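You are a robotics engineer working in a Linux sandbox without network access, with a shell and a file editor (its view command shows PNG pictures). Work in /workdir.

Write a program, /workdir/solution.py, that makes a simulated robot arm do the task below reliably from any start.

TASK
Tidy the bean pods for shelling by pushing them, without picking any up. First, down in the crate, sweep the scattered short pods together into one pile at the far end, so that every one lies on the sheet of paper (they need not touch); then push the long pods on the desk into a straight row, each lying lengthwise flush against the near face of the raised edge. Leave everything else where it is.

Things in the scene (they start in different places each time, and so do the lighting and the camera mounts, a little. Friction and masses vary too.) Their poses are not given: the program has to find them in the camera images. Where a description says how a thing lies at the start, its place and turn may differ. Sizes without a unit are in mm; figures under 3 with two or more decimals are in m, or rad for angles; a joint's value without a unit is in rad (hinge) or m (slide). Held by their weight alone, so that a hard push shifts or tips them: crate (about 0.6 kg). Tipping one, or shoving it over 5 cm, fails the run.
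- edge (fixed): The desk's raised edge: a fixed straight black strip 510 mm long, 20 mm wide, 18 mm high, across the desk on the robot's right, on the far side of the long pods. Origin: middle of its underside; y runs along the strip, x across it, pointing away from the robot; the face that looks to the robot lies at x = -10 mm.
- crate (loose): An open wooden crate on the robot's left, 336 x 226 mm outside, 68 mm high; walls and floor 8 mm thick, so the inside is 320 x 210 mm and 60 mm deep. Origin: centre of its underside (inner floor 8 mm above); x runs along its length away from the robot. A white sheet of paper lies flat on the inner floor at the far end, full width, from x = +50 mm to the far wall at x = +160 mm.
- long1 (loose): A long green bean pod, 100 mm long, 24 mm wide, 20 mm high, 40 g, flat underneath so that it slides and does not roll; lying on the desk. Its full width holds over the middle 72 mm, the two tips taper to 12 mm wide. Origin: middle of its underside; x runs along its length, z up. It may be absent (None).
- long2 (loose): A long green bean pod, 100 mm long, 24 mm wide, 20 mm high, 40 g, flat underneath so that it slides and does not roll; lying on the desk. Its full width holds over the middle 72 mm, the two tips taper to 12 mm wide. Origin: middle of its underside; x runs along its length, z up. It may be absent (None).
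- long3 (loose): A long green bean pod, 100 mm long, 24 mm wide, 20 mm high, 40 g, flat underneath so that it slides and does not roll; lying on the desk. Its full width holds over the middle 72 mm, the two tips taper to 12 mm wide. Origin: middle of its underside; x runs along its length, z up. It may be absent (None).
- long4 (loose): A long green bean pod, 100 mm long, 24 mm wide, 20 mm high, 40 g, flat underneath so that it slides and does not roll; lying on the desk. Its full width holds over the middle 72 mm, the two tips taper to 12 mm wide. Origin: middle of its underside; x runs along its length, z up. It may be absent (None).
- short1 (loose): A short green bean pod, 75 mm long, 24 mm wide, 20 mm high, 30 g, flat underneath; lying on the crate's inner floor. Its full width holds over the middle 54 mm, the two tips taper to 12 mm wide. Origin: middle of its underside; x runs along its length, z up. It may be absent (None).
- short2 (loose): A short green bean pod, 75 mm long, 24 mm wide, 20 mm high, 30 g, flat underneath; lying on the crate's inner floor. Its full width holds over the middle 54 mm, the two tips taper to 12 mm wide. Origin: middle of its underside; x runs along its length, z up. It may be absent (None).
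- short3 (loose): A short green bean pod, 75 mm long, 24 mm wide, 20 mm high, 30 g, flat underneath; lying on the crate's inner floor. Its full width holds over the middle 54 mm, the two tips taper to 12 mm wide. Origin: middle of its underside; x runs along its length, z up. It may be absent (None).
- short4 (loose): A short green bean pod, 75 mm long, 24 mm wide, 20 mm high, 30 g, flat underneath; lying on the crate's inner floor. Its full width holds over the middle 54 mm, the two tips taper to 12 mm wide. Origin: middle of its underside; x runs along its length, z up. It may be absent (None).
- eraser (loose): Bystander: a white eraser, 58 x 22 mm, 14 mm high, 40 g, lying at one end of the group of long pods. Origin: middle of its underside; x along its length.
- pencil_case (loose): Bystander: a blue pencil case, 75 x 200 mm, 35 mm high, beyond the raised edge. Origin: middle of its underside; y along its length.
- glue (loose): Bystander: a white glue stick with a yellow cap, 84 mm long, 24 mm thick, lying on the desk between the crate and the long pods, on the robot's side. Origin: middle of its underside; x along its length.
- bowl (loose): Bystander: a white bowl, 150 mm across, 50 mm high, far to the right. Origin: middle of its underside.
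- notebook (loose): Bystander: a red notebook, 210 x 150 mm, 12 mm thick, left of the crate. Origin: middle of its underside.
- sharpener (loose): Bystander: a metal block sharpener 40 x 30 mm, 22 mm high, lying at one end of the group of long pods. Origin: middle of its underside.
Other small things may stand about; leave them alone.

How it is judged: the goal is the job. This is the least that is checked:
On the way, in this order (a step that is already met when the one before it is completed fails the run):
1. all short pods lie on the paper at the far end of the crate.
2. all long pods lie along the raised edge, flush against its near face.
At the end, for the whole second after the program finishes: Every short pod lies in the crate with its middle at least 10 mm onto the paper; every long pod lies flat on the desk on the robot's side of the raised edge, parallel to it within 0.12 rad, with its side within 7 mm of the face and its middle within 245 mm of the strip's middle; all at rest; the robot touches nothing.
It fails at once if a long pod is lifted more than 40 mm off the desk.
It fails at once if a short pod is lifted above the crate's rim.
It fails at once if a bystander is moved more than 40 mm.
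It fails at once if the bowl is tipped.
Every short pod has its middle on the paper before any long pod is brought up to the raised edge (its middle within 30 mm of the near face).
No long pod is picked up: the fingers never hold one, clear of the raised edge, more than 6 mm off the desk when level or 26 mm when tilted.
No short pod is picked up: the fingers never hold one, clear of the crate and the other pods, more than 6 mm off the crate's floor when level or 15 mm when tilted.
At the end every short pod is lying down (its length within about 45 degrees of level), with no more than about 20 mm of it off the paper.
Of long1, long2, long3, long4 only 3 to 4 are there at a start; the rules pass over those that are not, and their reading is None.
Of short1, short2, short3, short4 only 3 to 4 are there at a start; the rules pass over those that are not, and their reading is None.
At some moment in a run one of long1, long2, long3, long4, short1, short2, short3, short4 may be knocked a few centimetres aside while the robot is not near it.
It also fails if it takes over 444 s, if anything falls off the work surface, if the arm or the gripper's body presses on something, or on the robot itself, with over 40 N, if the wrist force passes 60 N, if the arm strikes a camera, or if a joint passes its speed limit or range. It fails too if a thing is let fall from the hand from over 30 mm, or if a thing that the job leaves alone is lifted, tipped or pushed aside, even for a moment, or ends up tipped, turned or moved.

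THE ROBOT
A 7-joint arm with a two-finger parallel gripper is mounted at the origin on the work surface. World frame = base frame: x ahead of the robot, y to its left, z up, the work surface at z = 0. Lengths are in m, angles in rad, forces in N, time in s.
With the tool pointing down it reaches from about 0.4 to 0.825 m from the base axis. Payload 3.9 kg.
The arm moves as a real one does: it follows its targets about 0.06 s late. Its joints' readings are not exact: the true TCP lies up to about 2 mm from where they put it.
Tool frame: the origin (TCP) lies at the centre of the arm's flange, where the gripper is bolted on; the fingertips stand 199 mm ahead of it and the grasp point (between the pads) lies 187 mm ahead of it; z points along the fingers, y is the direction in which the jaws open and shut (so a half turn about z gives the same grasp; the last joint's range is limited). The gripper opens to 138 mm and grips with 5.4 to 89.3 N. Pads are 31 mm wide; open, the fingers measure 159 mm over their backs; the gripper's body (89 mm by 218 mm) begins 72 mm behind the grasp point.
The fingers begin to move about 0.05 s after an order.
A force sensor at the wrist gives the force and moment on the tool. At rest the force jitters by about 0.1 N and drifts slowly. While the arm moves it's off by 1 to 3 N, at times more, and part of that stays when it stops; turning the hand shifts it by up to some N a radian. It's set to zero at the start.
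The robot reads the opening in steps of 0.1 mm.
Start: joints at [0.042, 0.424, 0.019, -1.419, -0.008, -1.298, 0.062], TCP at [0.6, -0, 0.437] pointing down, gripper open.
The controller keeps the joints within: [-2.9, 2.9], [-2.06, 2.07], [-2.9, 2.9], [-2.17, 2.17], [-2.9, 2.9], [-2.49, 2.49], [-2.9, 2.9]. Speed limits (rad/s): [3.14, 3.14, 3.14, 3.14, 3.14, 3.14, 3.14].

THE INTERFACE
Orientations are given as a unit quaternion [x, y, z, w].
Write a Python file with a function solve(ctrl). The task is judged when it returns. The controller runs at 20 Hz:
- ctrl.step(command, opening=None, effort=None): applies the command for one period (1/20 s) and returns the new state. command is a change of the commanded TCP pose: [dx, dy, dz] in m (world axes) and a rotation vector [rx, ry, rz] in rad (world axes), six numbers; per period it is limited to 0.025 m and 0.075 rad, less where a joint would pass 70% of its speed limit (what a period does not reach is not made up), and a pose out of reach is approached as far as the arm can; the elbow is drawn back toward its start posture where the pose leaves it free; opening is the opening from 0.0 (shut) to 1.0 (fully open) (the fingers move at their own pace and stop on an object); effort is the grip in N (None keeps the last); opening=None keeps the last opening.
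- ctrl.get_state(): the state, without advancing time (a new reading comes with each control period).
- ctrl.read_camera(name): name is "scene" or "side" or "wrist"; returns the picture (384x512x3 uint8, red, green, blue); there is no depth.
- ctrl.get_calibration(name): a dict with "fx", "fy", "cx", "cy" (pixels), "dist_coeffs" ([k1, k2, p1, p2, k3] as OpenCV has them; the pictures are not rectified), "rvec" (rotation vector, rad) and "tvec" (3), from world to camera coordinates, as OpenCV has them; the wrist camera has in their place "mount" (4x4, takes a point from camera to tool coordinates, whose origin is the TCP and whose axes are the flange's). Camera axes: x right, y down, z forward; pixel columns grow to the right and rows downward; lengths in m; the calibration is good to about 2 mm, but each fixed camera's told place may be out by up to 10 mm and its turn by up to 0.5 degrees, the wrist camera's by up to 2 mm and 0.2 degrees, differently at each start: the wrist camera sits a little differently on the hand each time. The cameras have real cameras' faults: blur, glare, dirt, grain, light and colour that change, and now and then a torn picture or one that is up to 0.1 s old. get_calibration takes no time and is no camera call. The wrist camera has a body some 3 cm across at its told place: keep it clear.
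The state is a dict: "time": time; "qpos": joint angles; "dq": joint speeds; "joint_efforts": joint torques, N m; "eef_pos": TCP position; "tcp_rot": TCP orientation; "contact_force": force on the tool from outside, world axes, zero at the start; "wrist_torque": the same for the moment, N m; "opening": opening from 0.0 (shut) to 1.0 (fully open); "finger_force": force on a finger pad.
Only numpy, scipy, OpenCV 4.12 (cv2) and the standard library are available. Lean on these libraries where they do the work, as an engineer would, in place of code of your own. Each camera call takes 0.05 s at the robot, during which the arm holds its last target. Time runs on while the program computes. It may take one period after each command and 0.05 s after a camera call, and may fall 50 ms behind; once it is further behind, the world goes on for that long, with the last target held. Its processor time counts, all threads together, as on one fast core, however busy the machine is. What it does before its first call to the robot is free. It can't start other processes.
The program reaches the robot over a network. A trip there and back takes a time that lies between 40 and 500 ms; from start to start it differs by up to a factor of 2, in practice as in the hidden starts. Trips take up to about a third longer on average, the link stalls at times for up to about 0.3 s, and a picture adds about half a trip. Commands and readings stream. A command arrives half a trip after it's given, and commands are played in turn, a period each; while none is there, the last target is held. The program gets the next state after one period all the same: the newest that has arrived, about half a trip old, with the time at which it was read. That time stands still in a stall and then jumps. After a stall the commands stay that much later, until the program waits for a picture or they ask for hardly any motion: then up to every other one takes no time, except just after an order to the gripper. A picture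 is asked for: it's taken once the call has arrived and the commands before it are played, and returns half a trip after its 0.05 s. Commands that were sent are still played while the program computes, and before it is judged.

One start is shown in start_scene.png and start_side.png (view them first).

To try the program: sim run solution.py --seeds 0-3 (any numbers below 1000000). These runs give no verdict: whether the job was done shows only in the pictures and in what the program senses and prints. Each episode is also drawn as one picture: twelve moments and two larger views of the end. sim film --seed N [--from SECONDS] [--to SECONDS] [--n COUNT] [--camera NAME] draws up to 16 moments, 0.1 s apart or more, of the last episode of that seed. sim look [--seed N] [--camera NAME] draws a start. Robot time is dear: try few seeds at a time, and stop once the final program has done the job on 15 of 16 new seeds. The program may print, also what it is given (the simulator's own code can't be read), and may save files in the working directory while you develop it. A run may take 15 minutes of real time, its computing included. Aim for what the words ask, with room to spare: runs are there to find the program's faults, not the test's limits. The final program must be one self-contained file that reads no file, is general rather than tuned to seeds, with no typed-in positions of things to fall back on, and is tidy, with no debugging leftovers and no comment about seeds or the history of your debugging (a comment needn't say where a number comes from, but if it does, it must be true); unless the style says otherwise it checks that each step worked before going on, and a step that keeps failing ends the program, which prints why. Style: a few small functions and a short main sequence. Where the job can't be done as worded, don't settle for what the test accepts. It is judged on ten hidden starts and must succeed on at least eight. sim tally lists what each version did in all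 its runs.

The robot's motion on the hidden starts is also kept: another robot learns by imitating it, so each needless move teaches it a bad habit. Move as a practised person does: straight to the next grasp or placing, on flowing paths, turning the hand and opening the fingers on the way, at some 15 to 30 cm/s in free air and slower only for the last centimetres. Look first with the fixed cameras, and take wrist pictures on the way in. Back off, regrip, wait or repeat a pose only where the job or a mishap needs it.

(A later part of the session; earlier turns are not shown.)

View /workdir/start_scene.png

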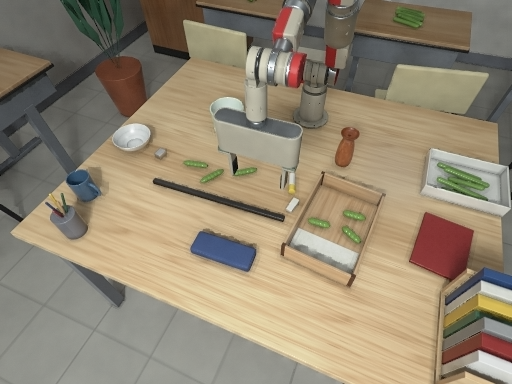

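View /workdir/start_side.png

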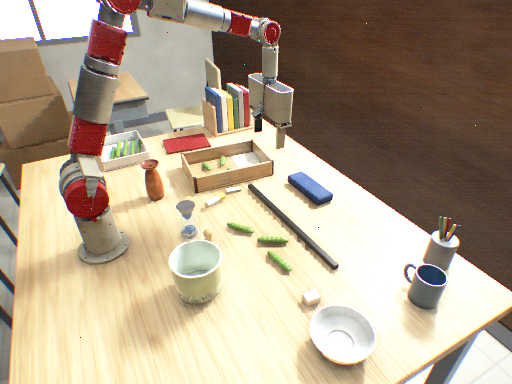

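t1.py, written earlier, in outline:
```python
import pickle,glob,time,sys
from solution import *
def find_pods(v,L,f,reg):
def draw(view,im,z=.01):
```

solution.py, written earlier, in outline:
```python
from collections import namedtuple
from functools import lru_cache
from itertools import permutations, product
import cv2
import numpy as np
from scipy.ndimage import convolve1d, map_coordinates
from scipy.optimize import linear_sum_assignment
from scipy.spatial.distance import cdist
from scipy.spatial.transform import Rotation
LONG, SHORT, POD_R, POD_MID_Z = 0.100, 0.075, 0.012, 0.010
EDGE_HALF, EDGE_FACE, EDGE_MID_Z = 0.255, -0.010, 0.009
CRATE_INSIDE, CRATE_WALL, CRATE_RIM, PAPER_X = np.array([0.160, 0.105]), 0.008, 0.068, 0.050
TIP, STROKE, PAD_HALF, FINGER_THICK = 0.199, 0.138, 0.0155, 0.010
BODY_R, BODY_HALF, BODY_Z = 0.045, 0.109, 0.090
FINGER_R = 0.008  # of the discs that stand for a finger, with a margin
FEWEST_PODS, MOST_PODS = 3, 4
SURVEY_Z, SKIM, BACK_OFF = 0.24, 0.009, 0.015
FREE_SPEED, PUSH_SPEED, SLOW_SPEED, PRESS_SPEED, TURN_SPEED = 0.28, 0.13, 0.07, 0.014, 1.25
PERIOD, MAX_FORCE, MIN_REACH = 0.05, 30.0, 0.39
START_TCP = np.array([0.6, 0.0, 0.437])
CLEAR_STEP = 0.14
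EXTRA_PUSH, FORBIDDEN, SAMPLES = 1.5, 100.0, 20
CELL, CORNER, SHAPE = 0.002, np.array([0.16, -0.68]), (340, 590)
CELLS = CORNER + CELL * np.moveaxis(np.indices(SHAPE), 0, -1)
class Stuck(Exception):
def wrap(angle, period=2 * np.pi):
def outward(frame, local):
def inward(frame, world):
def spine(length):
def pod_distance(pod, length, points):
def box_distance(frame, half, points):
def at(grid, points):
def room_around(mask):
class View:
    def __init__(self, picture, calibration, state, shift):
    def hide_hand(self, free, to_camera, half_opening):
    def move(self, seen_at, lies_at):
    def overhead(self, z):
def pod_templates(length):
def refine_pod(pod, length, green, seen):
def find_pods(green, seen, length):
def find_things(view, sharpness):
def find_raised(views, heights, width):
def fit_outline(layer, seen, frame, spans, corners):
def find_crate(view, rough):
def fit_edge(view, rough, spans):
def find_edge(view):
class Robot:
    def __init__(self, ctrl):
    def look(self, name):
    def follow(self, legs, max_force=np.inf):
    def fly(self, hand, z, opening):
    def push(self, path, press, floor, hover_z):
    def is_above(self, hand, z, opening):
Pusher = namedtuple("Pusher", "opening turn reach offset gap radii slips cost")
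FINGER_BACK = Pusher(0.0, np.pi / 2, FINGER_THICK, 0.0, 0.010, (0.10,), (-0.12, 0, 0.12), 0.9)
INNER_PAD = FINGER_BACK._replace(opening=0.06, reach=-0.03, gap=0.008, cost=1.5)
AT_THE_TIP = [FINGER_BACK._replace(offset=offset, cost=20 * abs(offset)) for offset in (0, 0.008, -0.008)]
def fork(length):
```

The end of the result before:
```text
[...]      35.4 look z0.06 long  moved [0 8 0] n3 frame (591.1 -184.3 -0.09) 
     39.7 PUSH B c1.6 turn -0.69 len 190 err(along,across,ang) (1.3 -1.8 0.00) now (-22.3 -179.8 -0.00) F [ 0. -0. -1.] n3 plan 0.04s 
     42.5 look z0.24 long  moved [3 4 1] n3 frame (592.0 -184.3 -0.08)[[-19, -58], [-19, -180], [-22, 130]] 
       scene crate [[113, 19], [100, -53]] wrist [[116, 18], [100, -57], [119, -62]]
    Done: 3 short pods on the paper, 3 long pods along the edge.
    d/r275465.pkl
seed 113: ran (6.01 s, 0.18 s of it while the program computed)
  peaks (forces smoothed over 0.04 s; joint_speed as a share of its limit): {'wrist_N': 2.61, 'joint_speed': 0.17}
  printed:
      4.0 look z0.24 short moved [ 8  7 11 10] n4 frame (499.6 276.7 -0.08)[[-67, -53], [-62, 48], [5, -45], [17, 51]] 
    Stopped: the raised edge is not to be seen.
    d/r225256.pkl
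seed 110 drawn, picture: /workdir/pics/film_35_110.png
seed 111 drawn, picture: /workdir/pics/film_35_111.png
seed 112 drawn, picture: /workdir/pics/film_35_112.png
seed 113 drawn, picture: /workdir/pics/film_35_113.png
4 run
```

```bash
cd /workdir; cat > t3.py <<'E'
import pickle,glob,sys
from solution import *
from t1 import draw,outl
I=[]
for f in ('d/r206922.pkl','d/r225256.pkl'):
    D=pickle.load(open(f,'rb'));n,im,s=D['pics'][4];view=View(im,D['cal'][n],s,np.zeros(2))
    _, _, bright, seen = view.overhead(EDGE_MID_Z)
    dark = cv2.morphologyEx(bright, cv2.MORPH_BLACKHAT, np.ones((21, 1))) * seen
    along = cv2.blur(cv2.dilate(dark.clip(0, 0.6), np.ones((13, 1))), (255, 1),borderType=cv2.BORDER_CONSTANT) * (CELLS[..., 1] < 0)
    m=CELLS[np.unravel_index(along.argmax(), SHAPE)];print(m,fit_edge(view, np.append(m, 0), (0.035, 0.07, 0.14)))
    g=lambda a:np.dstack([np.uint8(a.clip(0,1)*255)]*3)
    I.append(np.hstack([draw(view,im),g(dark),g(along/.6)])[::-1,::-1])
cv2.imwrite('a.png',np.vstack(I)[...,::-1])
E
python3 t3.py
```

View /workdir/a.png

```text
[ 0.578 -0.128] (array([ 0.58298373, -0.12987771, -0.01029407]), np.float32(0.09297221))
[ 0.586 -0.204] (array([ 0.59048088, -0.20449831,  0.01787185]), np.float32(0.09372107))
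```

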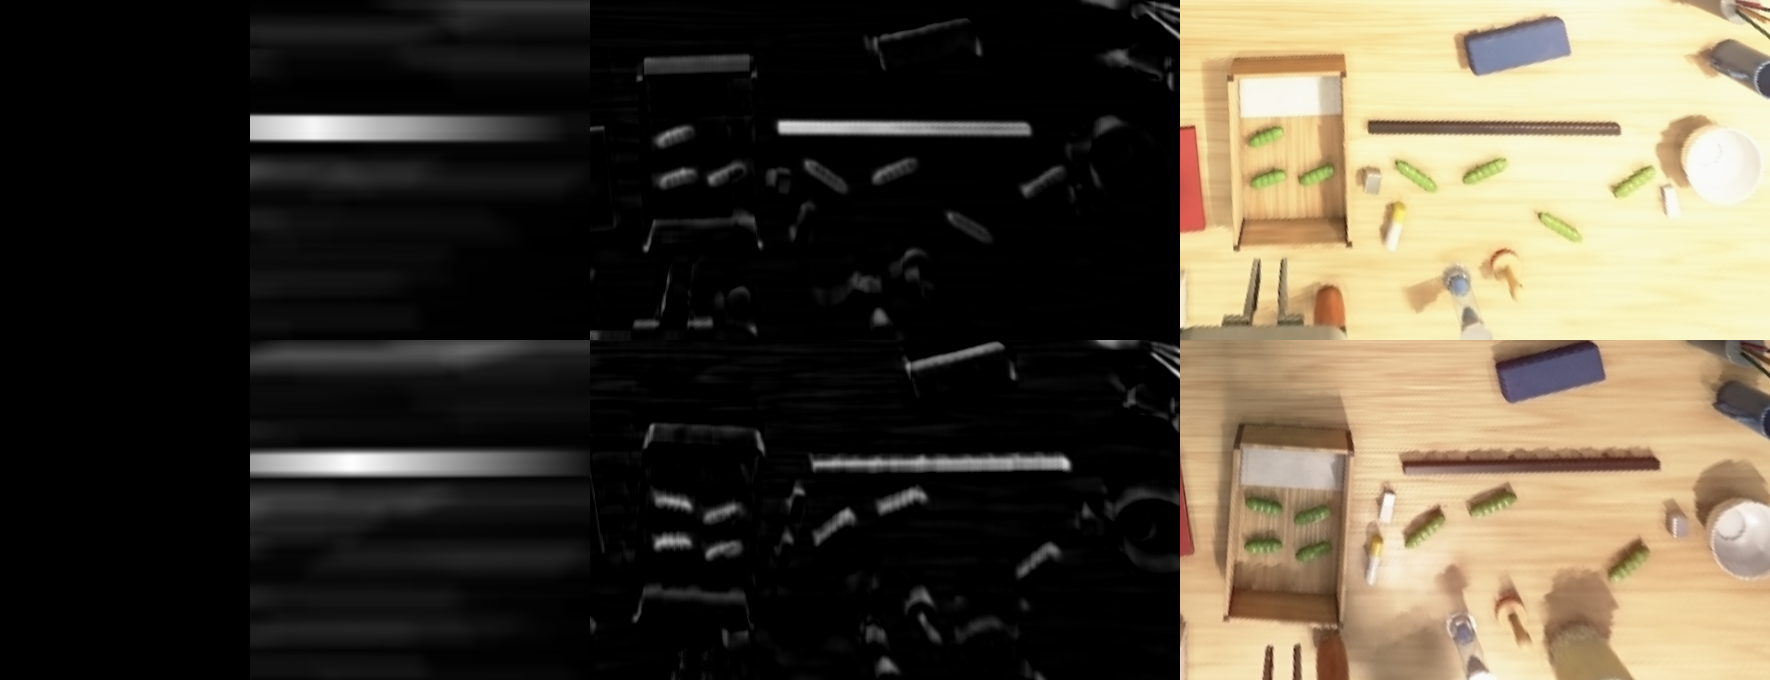

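```bash
cd /workdir && cat solution.py && cat t3.py && ls d | head -80
```

```text
"""Sweep the short pods onto the paper, then push the long pods into a row at the raised edge.

The pods are pushed with the fingertips, never gripped, along curves gentle enough that a pod
stays square against them. Poses in the plane are (x, y, angle), in metres and radians.
"""
from collections import namedtuple
from functools import lru_cache
from itertools import permutations, product

import cv2
import numpy as np
from scipy.ndimage import convolve1d, map_coordinates
from scipy.optimize import linear_sum_assignment
from scipy.spatial.distance import cdist
from scipy.spatial.transform import Rotation

cv2.setNumThreads(1)

# Sizes of the things and of the hand.
LONG, SHORT, POD_R, POD_MID_Z = 0.100, 0.075, 0.012, 0.010
EDGE_HALF, EDGE_FACE, EDGE_MID_Z = 0.255, -0.010, 0.009
CRATE_INSIDE, CRATE_WALL, CRATE_RIM, PAPER_X = np.array([0.160, 0.105]), 0.008, 0.068, 0.050
TIP, STROKE, PAD_HALF, FINGER_THICK = 0.199, 0.138, 0.0155, 0.010
BODY_R, BODY_HALF, BODY_Z = 0.045, 0.109, 0.090
FINGER_R = 0.008  # of the discs that stand for a finger, with a margin
FEWEST_PODS, MOST_PODS = 3, 4

# Motion. Heights are those of the fingertips.
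SURVEY_Z, SKIM, BACK_OFF = 0.24, 0.009, 0.015
FREE_SPEED, PUSH_SPEED, SLOW_SPEED, PRESS_SPEED, TURN_SPEED = 0.28, 0.13, 0.07, 0.014, 1.25
PERIOD, MAX_FORCE, MIN_REACH = 0.05, 30.0, 0.39
START_TCP = np.array([0.6, 0.0, 0.437])

# The least step in colour across the raised edge's outline at which a wrist picture is trusted.
CLEAR_STEP = 0.14

# Planning: the costs of a second push and of a collision, and the number of poses along a push.
EXTRA_PUSH, FORBIDDEN, SAMPLES = 1.5, 100.0, 20

# The overhead map of the desk: rows run along x, columns along y.
CELL, CORNER, SHAPE = 0.002, np.array([0.16, -0.68]), (340, 590)
CELLS = CORNER + CELL * np.moveaxis(np.indices(SHAPE), 0, -1)


class Stuck(Exception):
    """A step failed for good."""


# ---------------------------------------------------------------- plane geometry

def wrap(angle, period=2 * np.pi):
    return (angle + period / 2) % period - period / 2


def outward(frame, local):
    """Points or poses given in a frame, expressed in the frame's parent."""
    frame, local = np.asarray(frame), np.asarray(local)
    c, s, x, y = np.cos(frame[..., 2]), np.sin(frame[..., 2]), local[..., 0], local[..., 1]
    turn = [frame[..., 2] + local[..., 2]] if local.shape[-1] == 3 else []
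    return np.stack([frame[..., 0] + c * x - s * y, frame[..., 1] + s * x + c * y] + turn, -1)


def inward(frame, world):
    """Points or poses expressed in a frame."""
    return outward([0, 0, -frame[2]], world - np.append(frame[:2], 0)[:np.shape(world)[-1]])


def spine(length):
    """Centres of the discs that make up a pod."""
    return np.linspace([POD_R - length / 2, 0], [length / 2 - POD_R, 0], 5)


def pod_distance(pod, length, points):
    """Signed distance of points from a pod's outline."""
    local = inward(pod, points)
    return np.hypot(np.maximum(abs(local[..., 0]) + POD_R - length / 2, 0), local[..., 1]) - POD_R


def box_distance(frame, half, points):
    """Signed distance of points from a rectangle, measured along its axes."""
    local = abs(inward(frame, points))
    return np.maximum(local[..., 0] - half[0], local[..., 1] - half[1])


def at(grid, points):
    """A map's values at the given points."""
    index = np.rint((points - CORNER) / CELL).astype(int)
    return grid[index[..., 0].clip(0, SHAPE[0] - 1), index[..., 1].clip(0, SHAPE[1] - 1)]


def room_around(mask):
    """Map of the distance to the nearest set cell."""
    return CELL * (cv2.distanceTransform(np.uint8(~mask), cv2.DIST_L2, 5).clip(0, 500) - 0.5)


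# ---------------------------------------------------------------- seeing

class View:
    """A picture, as colours relative to the wood, that can be laid over the map at any height."""

    def __init__(self, picture, calibration, state, shift):
        c = calibration
        self.lens = np.array([[c["fx"], 0, c["cx"]], [0, c["fy"], c["cy"]], [0, 0, 1]])
        self.distortion = np.asarray(c["dist_coeffs"], float)
        free = np.ones(picture.shape[:2], np.uint8)
        if "mount" in c:
            tool = np.eye(4)
            tool[:3, :3] = Rotation.from_quat(state["tcp_rot"]).as_matrix()
            tool[:3, 3] = state["eef_pos"]
            self.camera = np.linalg.inv(tool @ c["mount"])[:3]
            self.hide_hand(free, np.linalg.inv(c["mount"]), state["opening"] * STROKE / 2)
        else:
            turn = Rotation.from_rotvec(c["rvec"]).as_matrix()
            self.camera = np.c_[turn, c["tvec"] - turn[:, :2] @ shift]
        r, g, b = cv2.split(np.log(cv2.GaussianBlur(np.float32(picture), (0, 0), 0.8) + 6))
        self.layers = np.dstack([g - r, b - (r + g) / 2, r, free])
        wood = self.overhead(0.0)
        self.layers[..., :3] -= [np.percentile(layer[wood[3]][::7], share)
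                                 for layer, share in zip(wood, (40, 40, 55))]
        self.layers[picture[..., 0] > 248, 0] = 0  # clipped red would pass for green
        self.eye = -self.camera[:, :3].T @ self.camera[:, 3]

    def hide_hand(self, free, to_camera, half_opening):
        """Blank out the fingers, their slides and the gripper's body in a wrist picture."""
        for side in (1, -1):
            corners = np.array([[x, side * (half_opening + y), z] for x in (PAD_HALF, -PAD_HALF)
                                for z, thick in ((TIP, FINGER_THICK), (0.125, 0.014))
                                for y in (-0.001, thick)])
            pixels = cv2.projectPoints(corners, cv2.Rodrigues(to_camera[:3, :3])[0], to_camera[:3, 3],
                                       self.lens, self.distortion)[0]
            cv2.fillConvexPoly(free, cv2.convexHull(np.int32(pixels)), 0)
        free[int(pixels[2, 0, 1]):] = 0
        free[:] = cv2.erode(free, np.ones((7, 7)))

    def move(self, seen_at, lies_at):
        """Correct the camera's pose so that a thing seen at one pose appears where it lies."""
        x, y, turn = outward(seen_at, inward(lies_at, np.zeros(3)))
        c, s = np.cos(turn), np.sin(turn)
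        self.camera = self.camera @ [[c, -s, 0, x], [s, c, 0, y], [0, 0, 1, 0], [0, 0, 0, 1]]

    def overhead(self, z):
        """Maps of green, blue, brightness and of what is seen, for things at height z."""
        plane = self.camera @ [[0, CELL, CORNER[0]], [CELL, 0, CORNER[1]], [0, 0, z], [0, 0, 1]]
        maps = cv2.initUndistortRectifyMap(self.lens, self.distortion, np.linalg.inv(plane), np.eye(3),
                                           SHAPE[::-1], cv2.CV_32FC1)
        green, blue, bright, seen = cv2.split(cv2.remap(self.layers, *maps, cv2.INTER_LINEAR))
        return green - 0.45 * np.maximum(blue, 0), blue, bright, seen > 0.99


@lru_cache(None)
def pod_templates(length):
    """Pod-shaped filters, with a rim that counts against, at every 10 degrees."""
    patch = CELL * (np.moveaxis(np.indices((59, 59)), 0, -1) - 29)
    angles = np.arange(18) * np.pi / 18
    distances = [pod_distance(np.array([0, 0, a]), length, patch) for a in angles]
    return angles, [np.float32((d < -0.001) - 0.6 * ((d > 0.002) & (d < 0.007))) / np.sum(d < -0.001)
                    for d in distances]


def refine_pod(pod, length, green, seen):
    """Centre and axis of the green around a rough pose; hidden parts are filled in from the model."""
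    low, high = (np.int32((pod[:2] + d - CORNER) / CELL).clip(0) for d in (-0.065, 0.065))
    window = np.s_[low[0]:high[0], low[1]:high[1]]
    points, green, seen = CELLS[window].reshape(-1, 2), green[window].ravel(), seen[window].ravel()
    for _ in range(8):
        distance = pod_distance(pod, length, points)
        weight = np.where(seen, green * (distance < 0.002), distance < -0.0005) + 1e-9
        spread = np.cov(points.T, aweights=weight)
        pod = np.array([*np.average(points, 0, weight),
                        np.arctan2(2 * spread[0, 1], spread[0, 0] - spread[1, 1]) / 2])
    return pod


def find_pods(green, seen, length):
    """Poses of the pods in a map of green that are for the most part in view."""
    level = cv2.dilate(cv2.blur(green, (5, 5)), np.ones((9, 9))).clip(0.19)
    green = (green / level * 4 - 1.3).clip(0, 1)
    if np.sum(green > 0.5) < 100:
        return np.empty((0, 3))
    x, y, w, h = cv2.boundingRect(np.uint8(green > 0.5))
    window = np.s_[max(y - 15, 0):y + h + 15, max(x - 15, 0):x + w + 15]
    evidence = np.float32(np.where(seen, green, 0.3))[window]
    angles, templates = pod_templates(length)
    scores = np.array([cv2.filter2D(evidence, -1, t, borderType=cv2.BORDER_CONSTANT) for t in templates])
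    best, cells, pods = scores.max(0), CELLS[window], []
    while best.max() > 0.5:
        i, j = np.unravel_index(best.argmax(), best.shape)
        pod = refine_pod(np.array([*cells[i, j], angles[scores[:, i, j].argmax()]]), length, green, seen)
        discs = outward(pod, spine(length))
        if all(pod_distance(other, length, discs).min() > 0.003 for other in pods):
            pods.append(pod)
            best[pod_distance(pod, length, cells) < 0.005] = 0
        best[max(i - 3, 0):i + 4, max(j - 3, 0):j + 4] = 0
    return np.reshape([p for p in pods if at(seen, outward(p, spine(length))).sum() >= 4], (-1, 3))


def find_things(view, sharpness):
    """Maps of the low things that are white, grey, yellow or red rather than wood, and of what is seen."""
    green, blue, bright, seen = view.overhead(0.014)
    blue = blue - (cv2.medianBlur(np.uint8((blue * 200 + 128).clip(0, 255)), 101) - 128.0).clip(0, 20) / 200
    yellow = -blue * ((bright > -0.4) & (green < 0.12))
    colour = np.maximum.reduce([blue / 0.17, yellow / 0.22, -green / 0.25]) * seen
    sure, faint = (cv2.morphologyEx(np.uint8(colour > level), cv2.MORPH_OPEN, np.ones((3, 3))) > 0
                   for level in (1.0, 0.5))
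    # Haze and dirt on the lens have soft outlines; things have sharp ones.
    sharp = colour - cv2.erode(np.where(seen, colour, 9).clip(0), np.ones((5, 5))) > sharpness
    return faint & (room_around(sure & sharp) < 0.012), seen


def find_raised(views, heights, width):
    """Map of the things of a given least width that every view shows at all the given heights."""
    solid = np.ones(SHAPE, np.uint8)
    for view, z in product(views, heights):
        green, blue, bright, _ = view.overhead(z)
        solid &= room_around((green > 0.05) | (blue > 0.11) | (bright < -0.45)) < 0.006
    disc = cv2.getStructuringElement(cv2.MORPH_ELLIPSE, (round(width / CELL),) * 2)
    return cv2.morphologyEx(solid, cv2.MORPH_OPEN, disc) > 0


def fit_outline(layer, seen, frame, spans, corners):
    """The pose, within spans of a frame, at which the layer best steps up across a polygon's sides.

    Returns it with the mean height of that step.
    """
    corners = np.array(corners)
    sides = np.diff(corners, axis=0)
    lengths = np.linalg.norm(sides, axis=1)
    counts = np.int32(lengths / 0.012) + 2
    points = np.vstack([np.linspace(c, c + s, n + 2)[1:-1] for c, s, n in zip(corners, sides, counts)])
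    normals = np.repeat(sides[:, ::-1] * [-1, 1] / lengths[:, None], counts, 0)
    spans, layer = np.array(spans), np.where(seen, layer, np.nan)
    for count in (15, 7, 7, 7):
        axes = [np.linspace(-span, span, count if span else 1) for span in spans]
        poses = outward(frame, np.array(list(product(*axes))))
        spans = spans * 2.6 / (count - 1)
        gap = np.clip(spans[0], 0.003, 0.009)
        inside, outside = (map_coordinates(layer, (outward(poses[:, None], points + d * normals) - CORNER).T / CELL,
                                           order=1, cval=np.nan, prefilter=False) for d in (gap, -gap))
        step = np.nan_to_num(inside - outside).mean(0)
        frame = poses[step.argmax()]
    return frame, step.max()


def find_crate(view, rough):
    """The crate's pose, from the outline of the paper."""
    _, blue, _, seen = view.overhead(CRATE_WALL)
    far, side = CRATE_INSIDE
    frame, step = fit_outline(blue, seen, rough, (0.056, 0.056, 0.2),
                              [(far, side), (PAPER_X, side), (PAPER_X, -side), (far, -side)])
    if step < 0.06:
        raise Stuck("the paper is not to be seen")
    return frame


def fit_edge(view, rough, spans):
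    """The raised edge's pose, from its dark, grey outline, and how clearly that shows."""
    _, blue, bright, seen = view.overhead(EDGE_MID_Z)
    half = -EDGE_FACE + EDGE_MID_Z * abs(inward(rough, view.eye[:2])[0]) / view.eye[2]
    outline = np.array([(-1, -1), (1, -1), (1, 1), (-1, 1), (-1, -1)]) * [half, EDGE_HALF]
    return fit_outline(blue - 0.5 * bright, seen, rough, spans, outline)


def find_edge(view):
    """Rough pose of the raised edge: the longest dark bar on the robot's right."""
    _, _, bright, seen = view.overhead(EDGE_MID_Z)
    dark = cv2.morphologyEx(bright, cv2.MORPH_BLACKHAT, np.ones((21, 1))) * seen
    along = cv2.blur(cv2.dilate(dark.clip(0, 0.6), np.ones((13, 1))), (round(2 * EDGE_HALF / CELL), 1),
                     borderType=cv2.BORDER_CONSTANT) * (CELLS[..., 1] < 0)
    middle = CELLS[np.unravel_index(along.argmax(), SHAPE)]
    frame, step = fit_edge(view, np.append(middle, 0), (0.035, 0.07, 0.14))
    if step < 0.1:
        raise Stuck("the raised edge is not to be seen")
    return frame


# ---------------------------------------------------------------- moving

class Robot:
    """The arm, with its commanded fingertip pose (x, y, z, yaw), and the cameras."""

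    def __init__(self, ctrl):
        self.ctrl = ctrl
        self.pose = np.append(START_TCP - [0, 0, TIP], 0.0)
        self.opening = STROKE
        self.scene_shift = np.zeros(2)  # what the scene camera's positions lack, judged by the wrist camera

    def look(self, name):
        picture = self.ctrl.read_camera(name)
        shift = self.scene_shift * (name == "scene")
        return View(picture, self.ctrl.get_calibration(name), self.ctrl.get_state(), shift)

    def follow(self, legs, max_force=np.inf):
        """Flow through legs of (x, y, z, yaw, speed). False if too large a force ends the move."""
        legs = np.array(legs, float)
        poses = np.vstack([self.pose, legs[:, :4]])
        steps = np.diff(poses, axis=0)
        spans = np.maximum(np.linalg.norm(steps[:, :3], axis=1) / legs[:, 4], abs(steps[:, 3]) / TURN_SPEED)
        times = np.append(0, np.cumsum(spans + 1e-6))
        # A long, soft stop keeps the arm from swaying while the next picture is taken.
        beats = np.arange(15) + 0.5
        pace = np.convolve(np.ones(int(times[-1] / PERIOD) + 1), beats * np.exp(-beats / 2.7))
        clock = np.pad(np.append(0, np.cumsum(pace)) / pace.sum() * times[-1], (2, 3), "edge")
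        track = np.stack([np.interp(clock, times, column) for column in poses.T], -1)
        rounding = np.hanning(9)[1:-1]
        for pose in convolve1d(track, rounding / rounding.sum(), 0, mode="nearest"):
            step, self.pose = pose - self.pose, pose
            state = self.ctrl.step([*step[:3], 0, 0, step[3]], self.opening / STROKE)
< truncated lines 308-503 >
....in_place(end):
                    tables.append(pick(shifts, [row]))
        table = join(tables)
        away = np.linalg.norm((table["hand"][:, 0] - hand) * [1, 1, 0.05], axis=1)
        table["approach"] = 1.2 * away + 1.4 * (away > 0.015)
        return table

    def chain(self, first, rest):
        """Routes made of the pushes in two tables, row by row."""
        return dict(first, cost=first["cost"] + rest["cost"], clash=first["clash"] + rest["clash"])

    def next_push(self, hand):
        """The pod and first push of the cheapest plan, or Nones. Two-push routes are tried if need be."""
        cost, index, push = self.plan(hand, False)
        if push is None or cost - push["approach"] > EXTRA_PUSH + 0.7 * len(self.pods):
            cost, index, push = self.plan(hand, True)
        return index, push

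    def expect(self, index, push):
        """Move the pods to where a push should have left them."""
        self.pods[index] = push["end"]
        carried = np.delete(np.arange(len(self.pods)), index)[push["carried"]]
        self.pods[carried, :2] = push["end"][:2] + [2 * POD_R, 0]


class Crate(Station):
    """The short pods, each swept to the paper together with those that lie ahead of it."""

    name, length, floor, hover_z = "short pods", SHORT, CRATE_WALL, 0.08
    goals, seat, skew_cost = (0.08, 0.098, 0.115), 0.0, 0.0
    slack = 0.008  # a pod may graze a wall
    headroom = np.ones(SHAPE)

    def __init__(self, scene):
        left = box_distance(np.array([0.58, 0.29, 0]), (0.25, 0.18), CELLS) < 0
        green, _, _, seen = scene.overhead(self.floor + POD_MID_Z)
        self.pods, self.count = find_pods(green * left, seen, SHORT), FEWEST_PODS
        if not len(self.pods):
            raise Stuck("no short pods are to be seen")
        self.frame = np.append(self.pods[:, :2].mean(0) + [0.025, 0], 0)

    def greenery(self, view):
        """Maps of the green in the crate and of what the camera sees past the walls."""
        z = self.floor + POD_MID_Z
        green, _, _, seen = view.overhead(z)
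        at_rim = CELLS + (view.eye[:2] - CELLS) * (CRATE_RIM - z) / (view.eye[2] - z)
        inside = self.room > -0.004
        seen &= (box_distance(self.frame, CRATE_INSIDE, at_rim) < -0.002) | ~inside
        return green * seen * inside, seen

    def survey(self, robot):
        """Look down into the crate; find it and its pods."""
        view = robot.fly(outward(self.frame, [-0.03, 0, 0]), SURVEY_Z, fork(SHORT).opening)
        self.frame = find_crate(view, self.frame)
        self.room = -box_distance(self.frame, CRATE_INSIDE, CELLS)
        self.update(view)

    def in_place(self, pod):
        onto_paper = inward(self.frame, outward(pod, spine(SHORT)))[:, 0] - PAPER_X
        return onto_paper.min() > POD_R and onto_paper.mean() > 0.019

    def has_strays(self, scene):
        """Whether the scene camera shows a pod off the paper."""
        return not all(self.in_place(pod) for pod in self.pods_in(scene))

    def appraise(self, table, discs, fingers, others, gap):
        """Pods met on the way are carried along: they must be met squarely and have room at the end."""
        ahead, path = inward(self.frame, others), discs[:, :, 2]
        carried = table["carried"] = gap < 0
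        aside = abs(ahead[:, 1] - path[:, -1:, 1])
        met = abs(path[:, :, None, 0] - (ahead[:, 0] - 0.03)).argmin(1)
        offset = np.maximum(aside, abs(ahead[:, 1] - np.take_along_axis(path[..., 1], met, 1)))
        askew = abs(np.cos(ahead[:, 2])) > 0.7
        in_lane = carried | ((aside < 0.06) & (ahead[:, 0] > path[:, -1:, 0]))
        spare = CRATE_INSIDE[0] - POD_R - discs[:, -1, :, 0].max(1) - in_lane @ np.where(askew, SHORT, 2 * POD_R)
        strays = np.array([not self.in_place(other) for other in others], bool)
        table["clash"] += np.where(carried, np.minimum((offset / 0.022) ** 2, 4) + 2 * askew - EXTRA_PUSH * strays,
                                   penalty(gap, 0.008, 0.5))
        table["cost"] += penalty(spare, 0.025, 4, 10) + 10 * abs(path[:, -1] - [self.goals[-1], 0]).sum(1)
        table["cost"] += 25 * np.maximum(abs(path[:, -1, 1]) - 0.042, 0)  # draw the pile together
        return table

    def plan(self, hand, detours):
        """Choose the cheapest sweep of any pod that is off the paper."""
        best = (FORBIDDEN / 2, None, None)
        for index in [i for i, pod in enumerate(self.pods) if not self.in_place(pod)]:
            table = self.routes(index, hand, detours)
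            costs = table["cost"] + table["clash"].sum(1) + table["approach"]
            if len(costs) and costs.min() < best[0]:
                best = costs.min(), index, pick(table, costs.argmin())
        return best


class Edge(Station):
    """The long pods, each pushed to its own stretch of the raised edge, and the bystanders about them.

    Its tables also hold the place along the edge at which a pod ends (slot) and how far to the
    right and to the left the push needs the edge to be free (lane).
    """

    name, length, floor, hover_z = "long pods", LONG, 0.0, 0.06
    goals, seat, skew_cost = (EDGE_FACE - POD_R,), 0.0045, 0.5
    slack = 0.0

    def __init__(self, scene, side, wrist, crate):
        self.frame = find_edge(scene)
        seen_at, step = fit_edge(wrist, self.frame, (0.025, 0, 0.045))
        if step > CLEAR_STEP:
            self.frame = seen_at
        self.fixed = (crate.room > -CRATE_WALL - 0.004) | find_raised((scene, side), (0.025, 0.045), 0.05)
        self.headroom = room_around(find_raised((scene, side), (0.015, 0.05, BODY_Z), 0.03))
        self.pods, self.count = self.pods_in(scene), FEWEST_PODS
        if not len(self.pods):
            raise Stuck("no long pods are to be seen")
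        self.votes, self.marks = np.zeros(SHAPE), []
        self.vote(*find_things(scene, 0.3), 0.4)

    def greenery(self, view):
        """Maps of the green on the robot's side of the edge and of what the camera sees."""
        green, _, _, seen = view.overhead(POD_MID_Z)
        near = box_distance(outward(self.frame, [-0.17, 0, 0]), (0.175, 0.36), CELLS) < 0
        return green * (seen & near & ~self.fixed), seen

    def vote(self, things, seen, weight):
        """Add a picture's votes on where the bystanders are."""
        things &= box_distance(self.frame, (0.024, EDGE_HALF + 0.014), CELLS) > 0
        for pod in self.pods:
            things[things] = pod_distance(pod, LONG, CELLS[things]) > 0.006
        self.votes += weight * seen * np.where(things, 1.0, -0.6)
        self.room = room_around(self.fixed | (self.votes > 0))

    def align(self, view):
        """Average what a wrist picture shows of the edge into its pose, and fit the picture to that."""
        seen_at, step = fit_edge(view, self.frame, (0.018, 0, 0.03))
        if step < CLEAR_STEP:
            return
        along = inward(seen_at, view.eye[:2])[1] + 0.5 * view.eye[2] * np.array([-1, 1])
        self.marks += list(outward(seen_at, np.c_[[0, 0], along.clip(-EDGE_HALF, EDGE_HALF)]))
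        marks = inward(self.frame, np.array(self.marks))
        slope, offset = np.polyfit(marks[:, 1], marks[:, 0], 1)
        frame = outward(self.frame, [offset, 0, -slope])
        self.pods, self.frame = outward(frame, inward(self.frame, self.pods)), frame
        view.move(seen_at, frame)

    def update(self, view):
        self.align(view)
        all_there = super().update(view)
        self.vote(*find_things(view, 0.6), 1.0)
        return all_there

    def survey(self, robot):
        """Look down on the long pods and the edge."""
        spread = np.vstack([self.pods[:, :2], outward(self.frame, [-0.08, 0])])
        middle = (spread.min(0) + spread.max(0)) / 2
        view = robot.fly([middle[0] - 0.015, (middle[1] + self.frame[1]) / 2, 0], SURVEY_Z, fork(LONG).opening)
        if not self.marks:
            seen_at, step = fit_edge(view, self.frame, (0.018, 0.025, 0.03))
            self.frame = seen_at if step > CLEAR_STEP else self.frame
        self.update(view)

    def in_place(self, pod):
        x, y, angle = inward(self.frame, pod)
        return -0.003 < x - self.goals[0] < 0.007 and abs(y) < 0.23 and abs(wrap(angle - np.pi / 2, np.pi)) < 0.07

    def appraise(self, table, discs, fingers, others, gap):
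        """Keep clear of the other pods and of the edge; note the stretch of the edge that is needed."""
        def short_of_face(points, radius):
            beside = abs(points[..., 1]) < EDGE_HALF + radius
            return np.where(beside, EDGE_FACE - points[..., 0] - radius, 1).min((1, 2))

        table["carried"] = np.zeros(gap.shape, bool)
        table["clash"] += penalty(gap.clip(-0.012), 0.008, 1.5, 3)
        table["cost"] += (penalty(short_of_face(discs, POD_R) + 0.007, 0.005, 2)
                          + penalty(short_of_face(fingers, FINGER_R), 0.006, 3))
        points = np.concatenate([discs, fingers[:, 1:]], 2)
        in_row = points[..., :1] > EDGE_FACE - 3 * POD_R - 0.002
        table["lane"] = np.where(in_row, points[..., 1:] * [-1, 1] + POD_R, -1).max((1, 2))
        table["slot"] = discs[:, -1, 2, 1]
        return table

    def chain(self, first, rest):
        return dict(super().chain(first, rest), slot=rest["slot"], lane=np.maximum(first["lane"], rest["lane"]))

    def shortlist(self, table, index, later, first):
        """A pod's cheapest route to each stretch of the edge, while the later pods are still about."""
        costs = (table["cost"] + table["clash"][:, [j - (j > index) for j in later]].sum(1)
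                 + penalty(0.224 - abs(table["slot"]), 0.03, 3) + first * table["approach"])
        rows = np.argsort(costs)
        rows = rows[np.sort(np.unique(np.round(table["slot"][rows] / 0.01), return_index=True)[1])[:20]]
        return pick(dict(table, cost=costs), rows)

    def combine(self, shortlists, taken):
        """Costs of every combination of routes, an axis for each pod, given the slots already taken."""
        total = np.zeros(())
        for routes in shortlists:
            taken = [np.expand_dims(slot, -1) for slot in taken]
            gaps = [np.maximum(-routes["lane"][:, 0] - slot, slot - routes["lane"][:, 1]).clip(0) for slot in taken]
            total = total[..., None] + routes["cost"] + sum(penalty(gap - LONG / 2, 0.014, 3, 10) for gap in gaps)
            taken.append(routes["slot"])
        return total

    def plan(self, hand, detours):
        """Choose the order of the pods and a slot for each; with detours a placed pod may make room."""
        everyone = set(range(len(self.pods)))
        placed = {i for i in everyone if self.in_place(self.pods[i])}
        tables = {i: self.routes(i, hand, detours) for i in (everyone if detours else everyone - placed)}
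        shortlist = lru_cache(None)(lambda i, later, first: self.shortlist(tables[i], i, later, first))
        best = (FORBIDDEN, None, None)
        for staying in [placed] + [placed - {i} for i in placed if detours]:
            for order in permutations(everyone - staying):
                lists = [shortlist(i, frozenset(order[k + 1:]), k == 0) for k, i in enumerate(order)]
                travel = np.linalg.norm(np.diff(self.pods[list(order), :2], axis=0), axis=1).sum()
                total = self.combine(lists, inward(self.frame, self.pods)[list(staying), 1]) + travel
                if order and total.size and total.min() < best[0]:
                    best = total.min(), order[0], pick(lists[0], np.unravel_index(total.argmin(), total.shape)[0])
        return best


# ---------------------------------------------------------------- the job

def tidy(robot, station):
    """Push a station's pods into place, looking at each before and after its push."""
    surveys = 0
    for _ in range(30):
        if station.finished():
            return
        index, push = station.next_push(robot.pose[[0, 1, 3]]) if len(station.pods) <= MOST_PODS else (None, None)
        if push is not None:
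            if robot.is_above(push["hand"][0], station.hover_z, push["opening"]):
                press = outward([0, 0, station.frame[2]], [push["seat"], 0])
                view = robot.push(push["hand"], press, station.floor, station.hover_z)
                station.expect(index, push)
            else:
                view = robot.fly(push["hand"][0], station.hover_z, push["opening"])
            if station.update(view):
                continue
        surveys += 1
        if surveys > 3:
            raise Stuck(f"the {station.name} cannot all be found and reached safely")
        station.survey(robot)
    raise Stuck(f"the {station.name} keep missing their places")


def find_everything(robot):
    """Look with all the cameras, move over the crate, and return the two stations."""
    crate = Crate(robot.look("scene"))
    side, wrist, rough = robot.look("side"), robot.look("wrist"), crate.pods[:, :2]
    crate.survey(robot)
    shifts = [pod[:2] - spot for pod, spot in product(crate.pods, rough) if 0 < np.linalg.norm(pod[:2] - spot) < 0.03]
    if shifts:
        robot.scene_shift = np.median(shifts, 0)
    return crate, Edge(robot.look("scene"), side, wrist, crate)


def solve(ctrl):
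    robot = Robot(ctrl)
    try:
        crate, edge = find_everything(robot)
        tidy(robot, crate)
        for _ in range(4):
            edge.survey(robot)
            if crate.has_strays(robot.look("scene")):
                crate.survey(robot)
                tidy(robot, crate)
                edge.survey(robot)
            if edge.finished():
                print(f"Done: {len(crate.pods)} short pods on the paper, {len(edge.pods)} long pods along the edge.")
                return
            tidy(robot, edge)
        raise Stuck("the pods do not stay in their places")
    except Stuck as reason:
        print(f"Stopped: {reason}.")
import pickle,glob,sys
from solution import *
from t1 import draw,outl
I=[]
for f in ('d/r206922.pkl','d/r225256.pkl'):
    D=pickle.load(open(f,'rb'));n,im,s=D['pics'][4];view=View(im,D['cal'][n],s,np.zeros(2))
    _, _, bright, seen = view.overhead(EDGE_MID_Z)
    dark = cv2.morphologyEx(bright, cv2.MORPH_BLACKHAT, np.ones((21, 1))) * seen
    along = cv2.blur(cv2.dilate(dark.clip(0, 0.6), np.ones((13, 1))), (255, 1),borderType=cv2.BORDER_CONSTANT) * (CELLS[..., 1] < 0)
    m=CELLS[np.unravel_index(along.argmax(), SHAPE)];print(m,fit_edge(view, np.append(m, 0), (0.035, 0.07, 0.14)))
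    g=lambda a:np.dstack([np.uint8(a.clip(0,1)*255)]*3)
    I.append(np.hstack([draw(view,im),g(dark),g(along/.6)])[::-1,::-1])
cv2.imwrite('a.png',np.vstack(I)[...,::-1])
k.pkl
p184915.pkl
p187094.pkl
p200423.pkl
p217623.pkl
p223121.pkl
p229859.pkl
p230520.pkl
p243902.pkl
r174192.pkl
r184915.pkl
r187094.pkl
r189823.pkl
r200423.pkl
r206922.pkl
r208744.pkl
r213202.pkl
r217623.pkl
r223121.pkl
r225256.pkl
r228266.pkl
r229859.pkl
r230520.pkl
r236847.pkl
r243902.pkl
r246368.pkl
r249243.pkl
r275465.pkl
xprof.pkl
```

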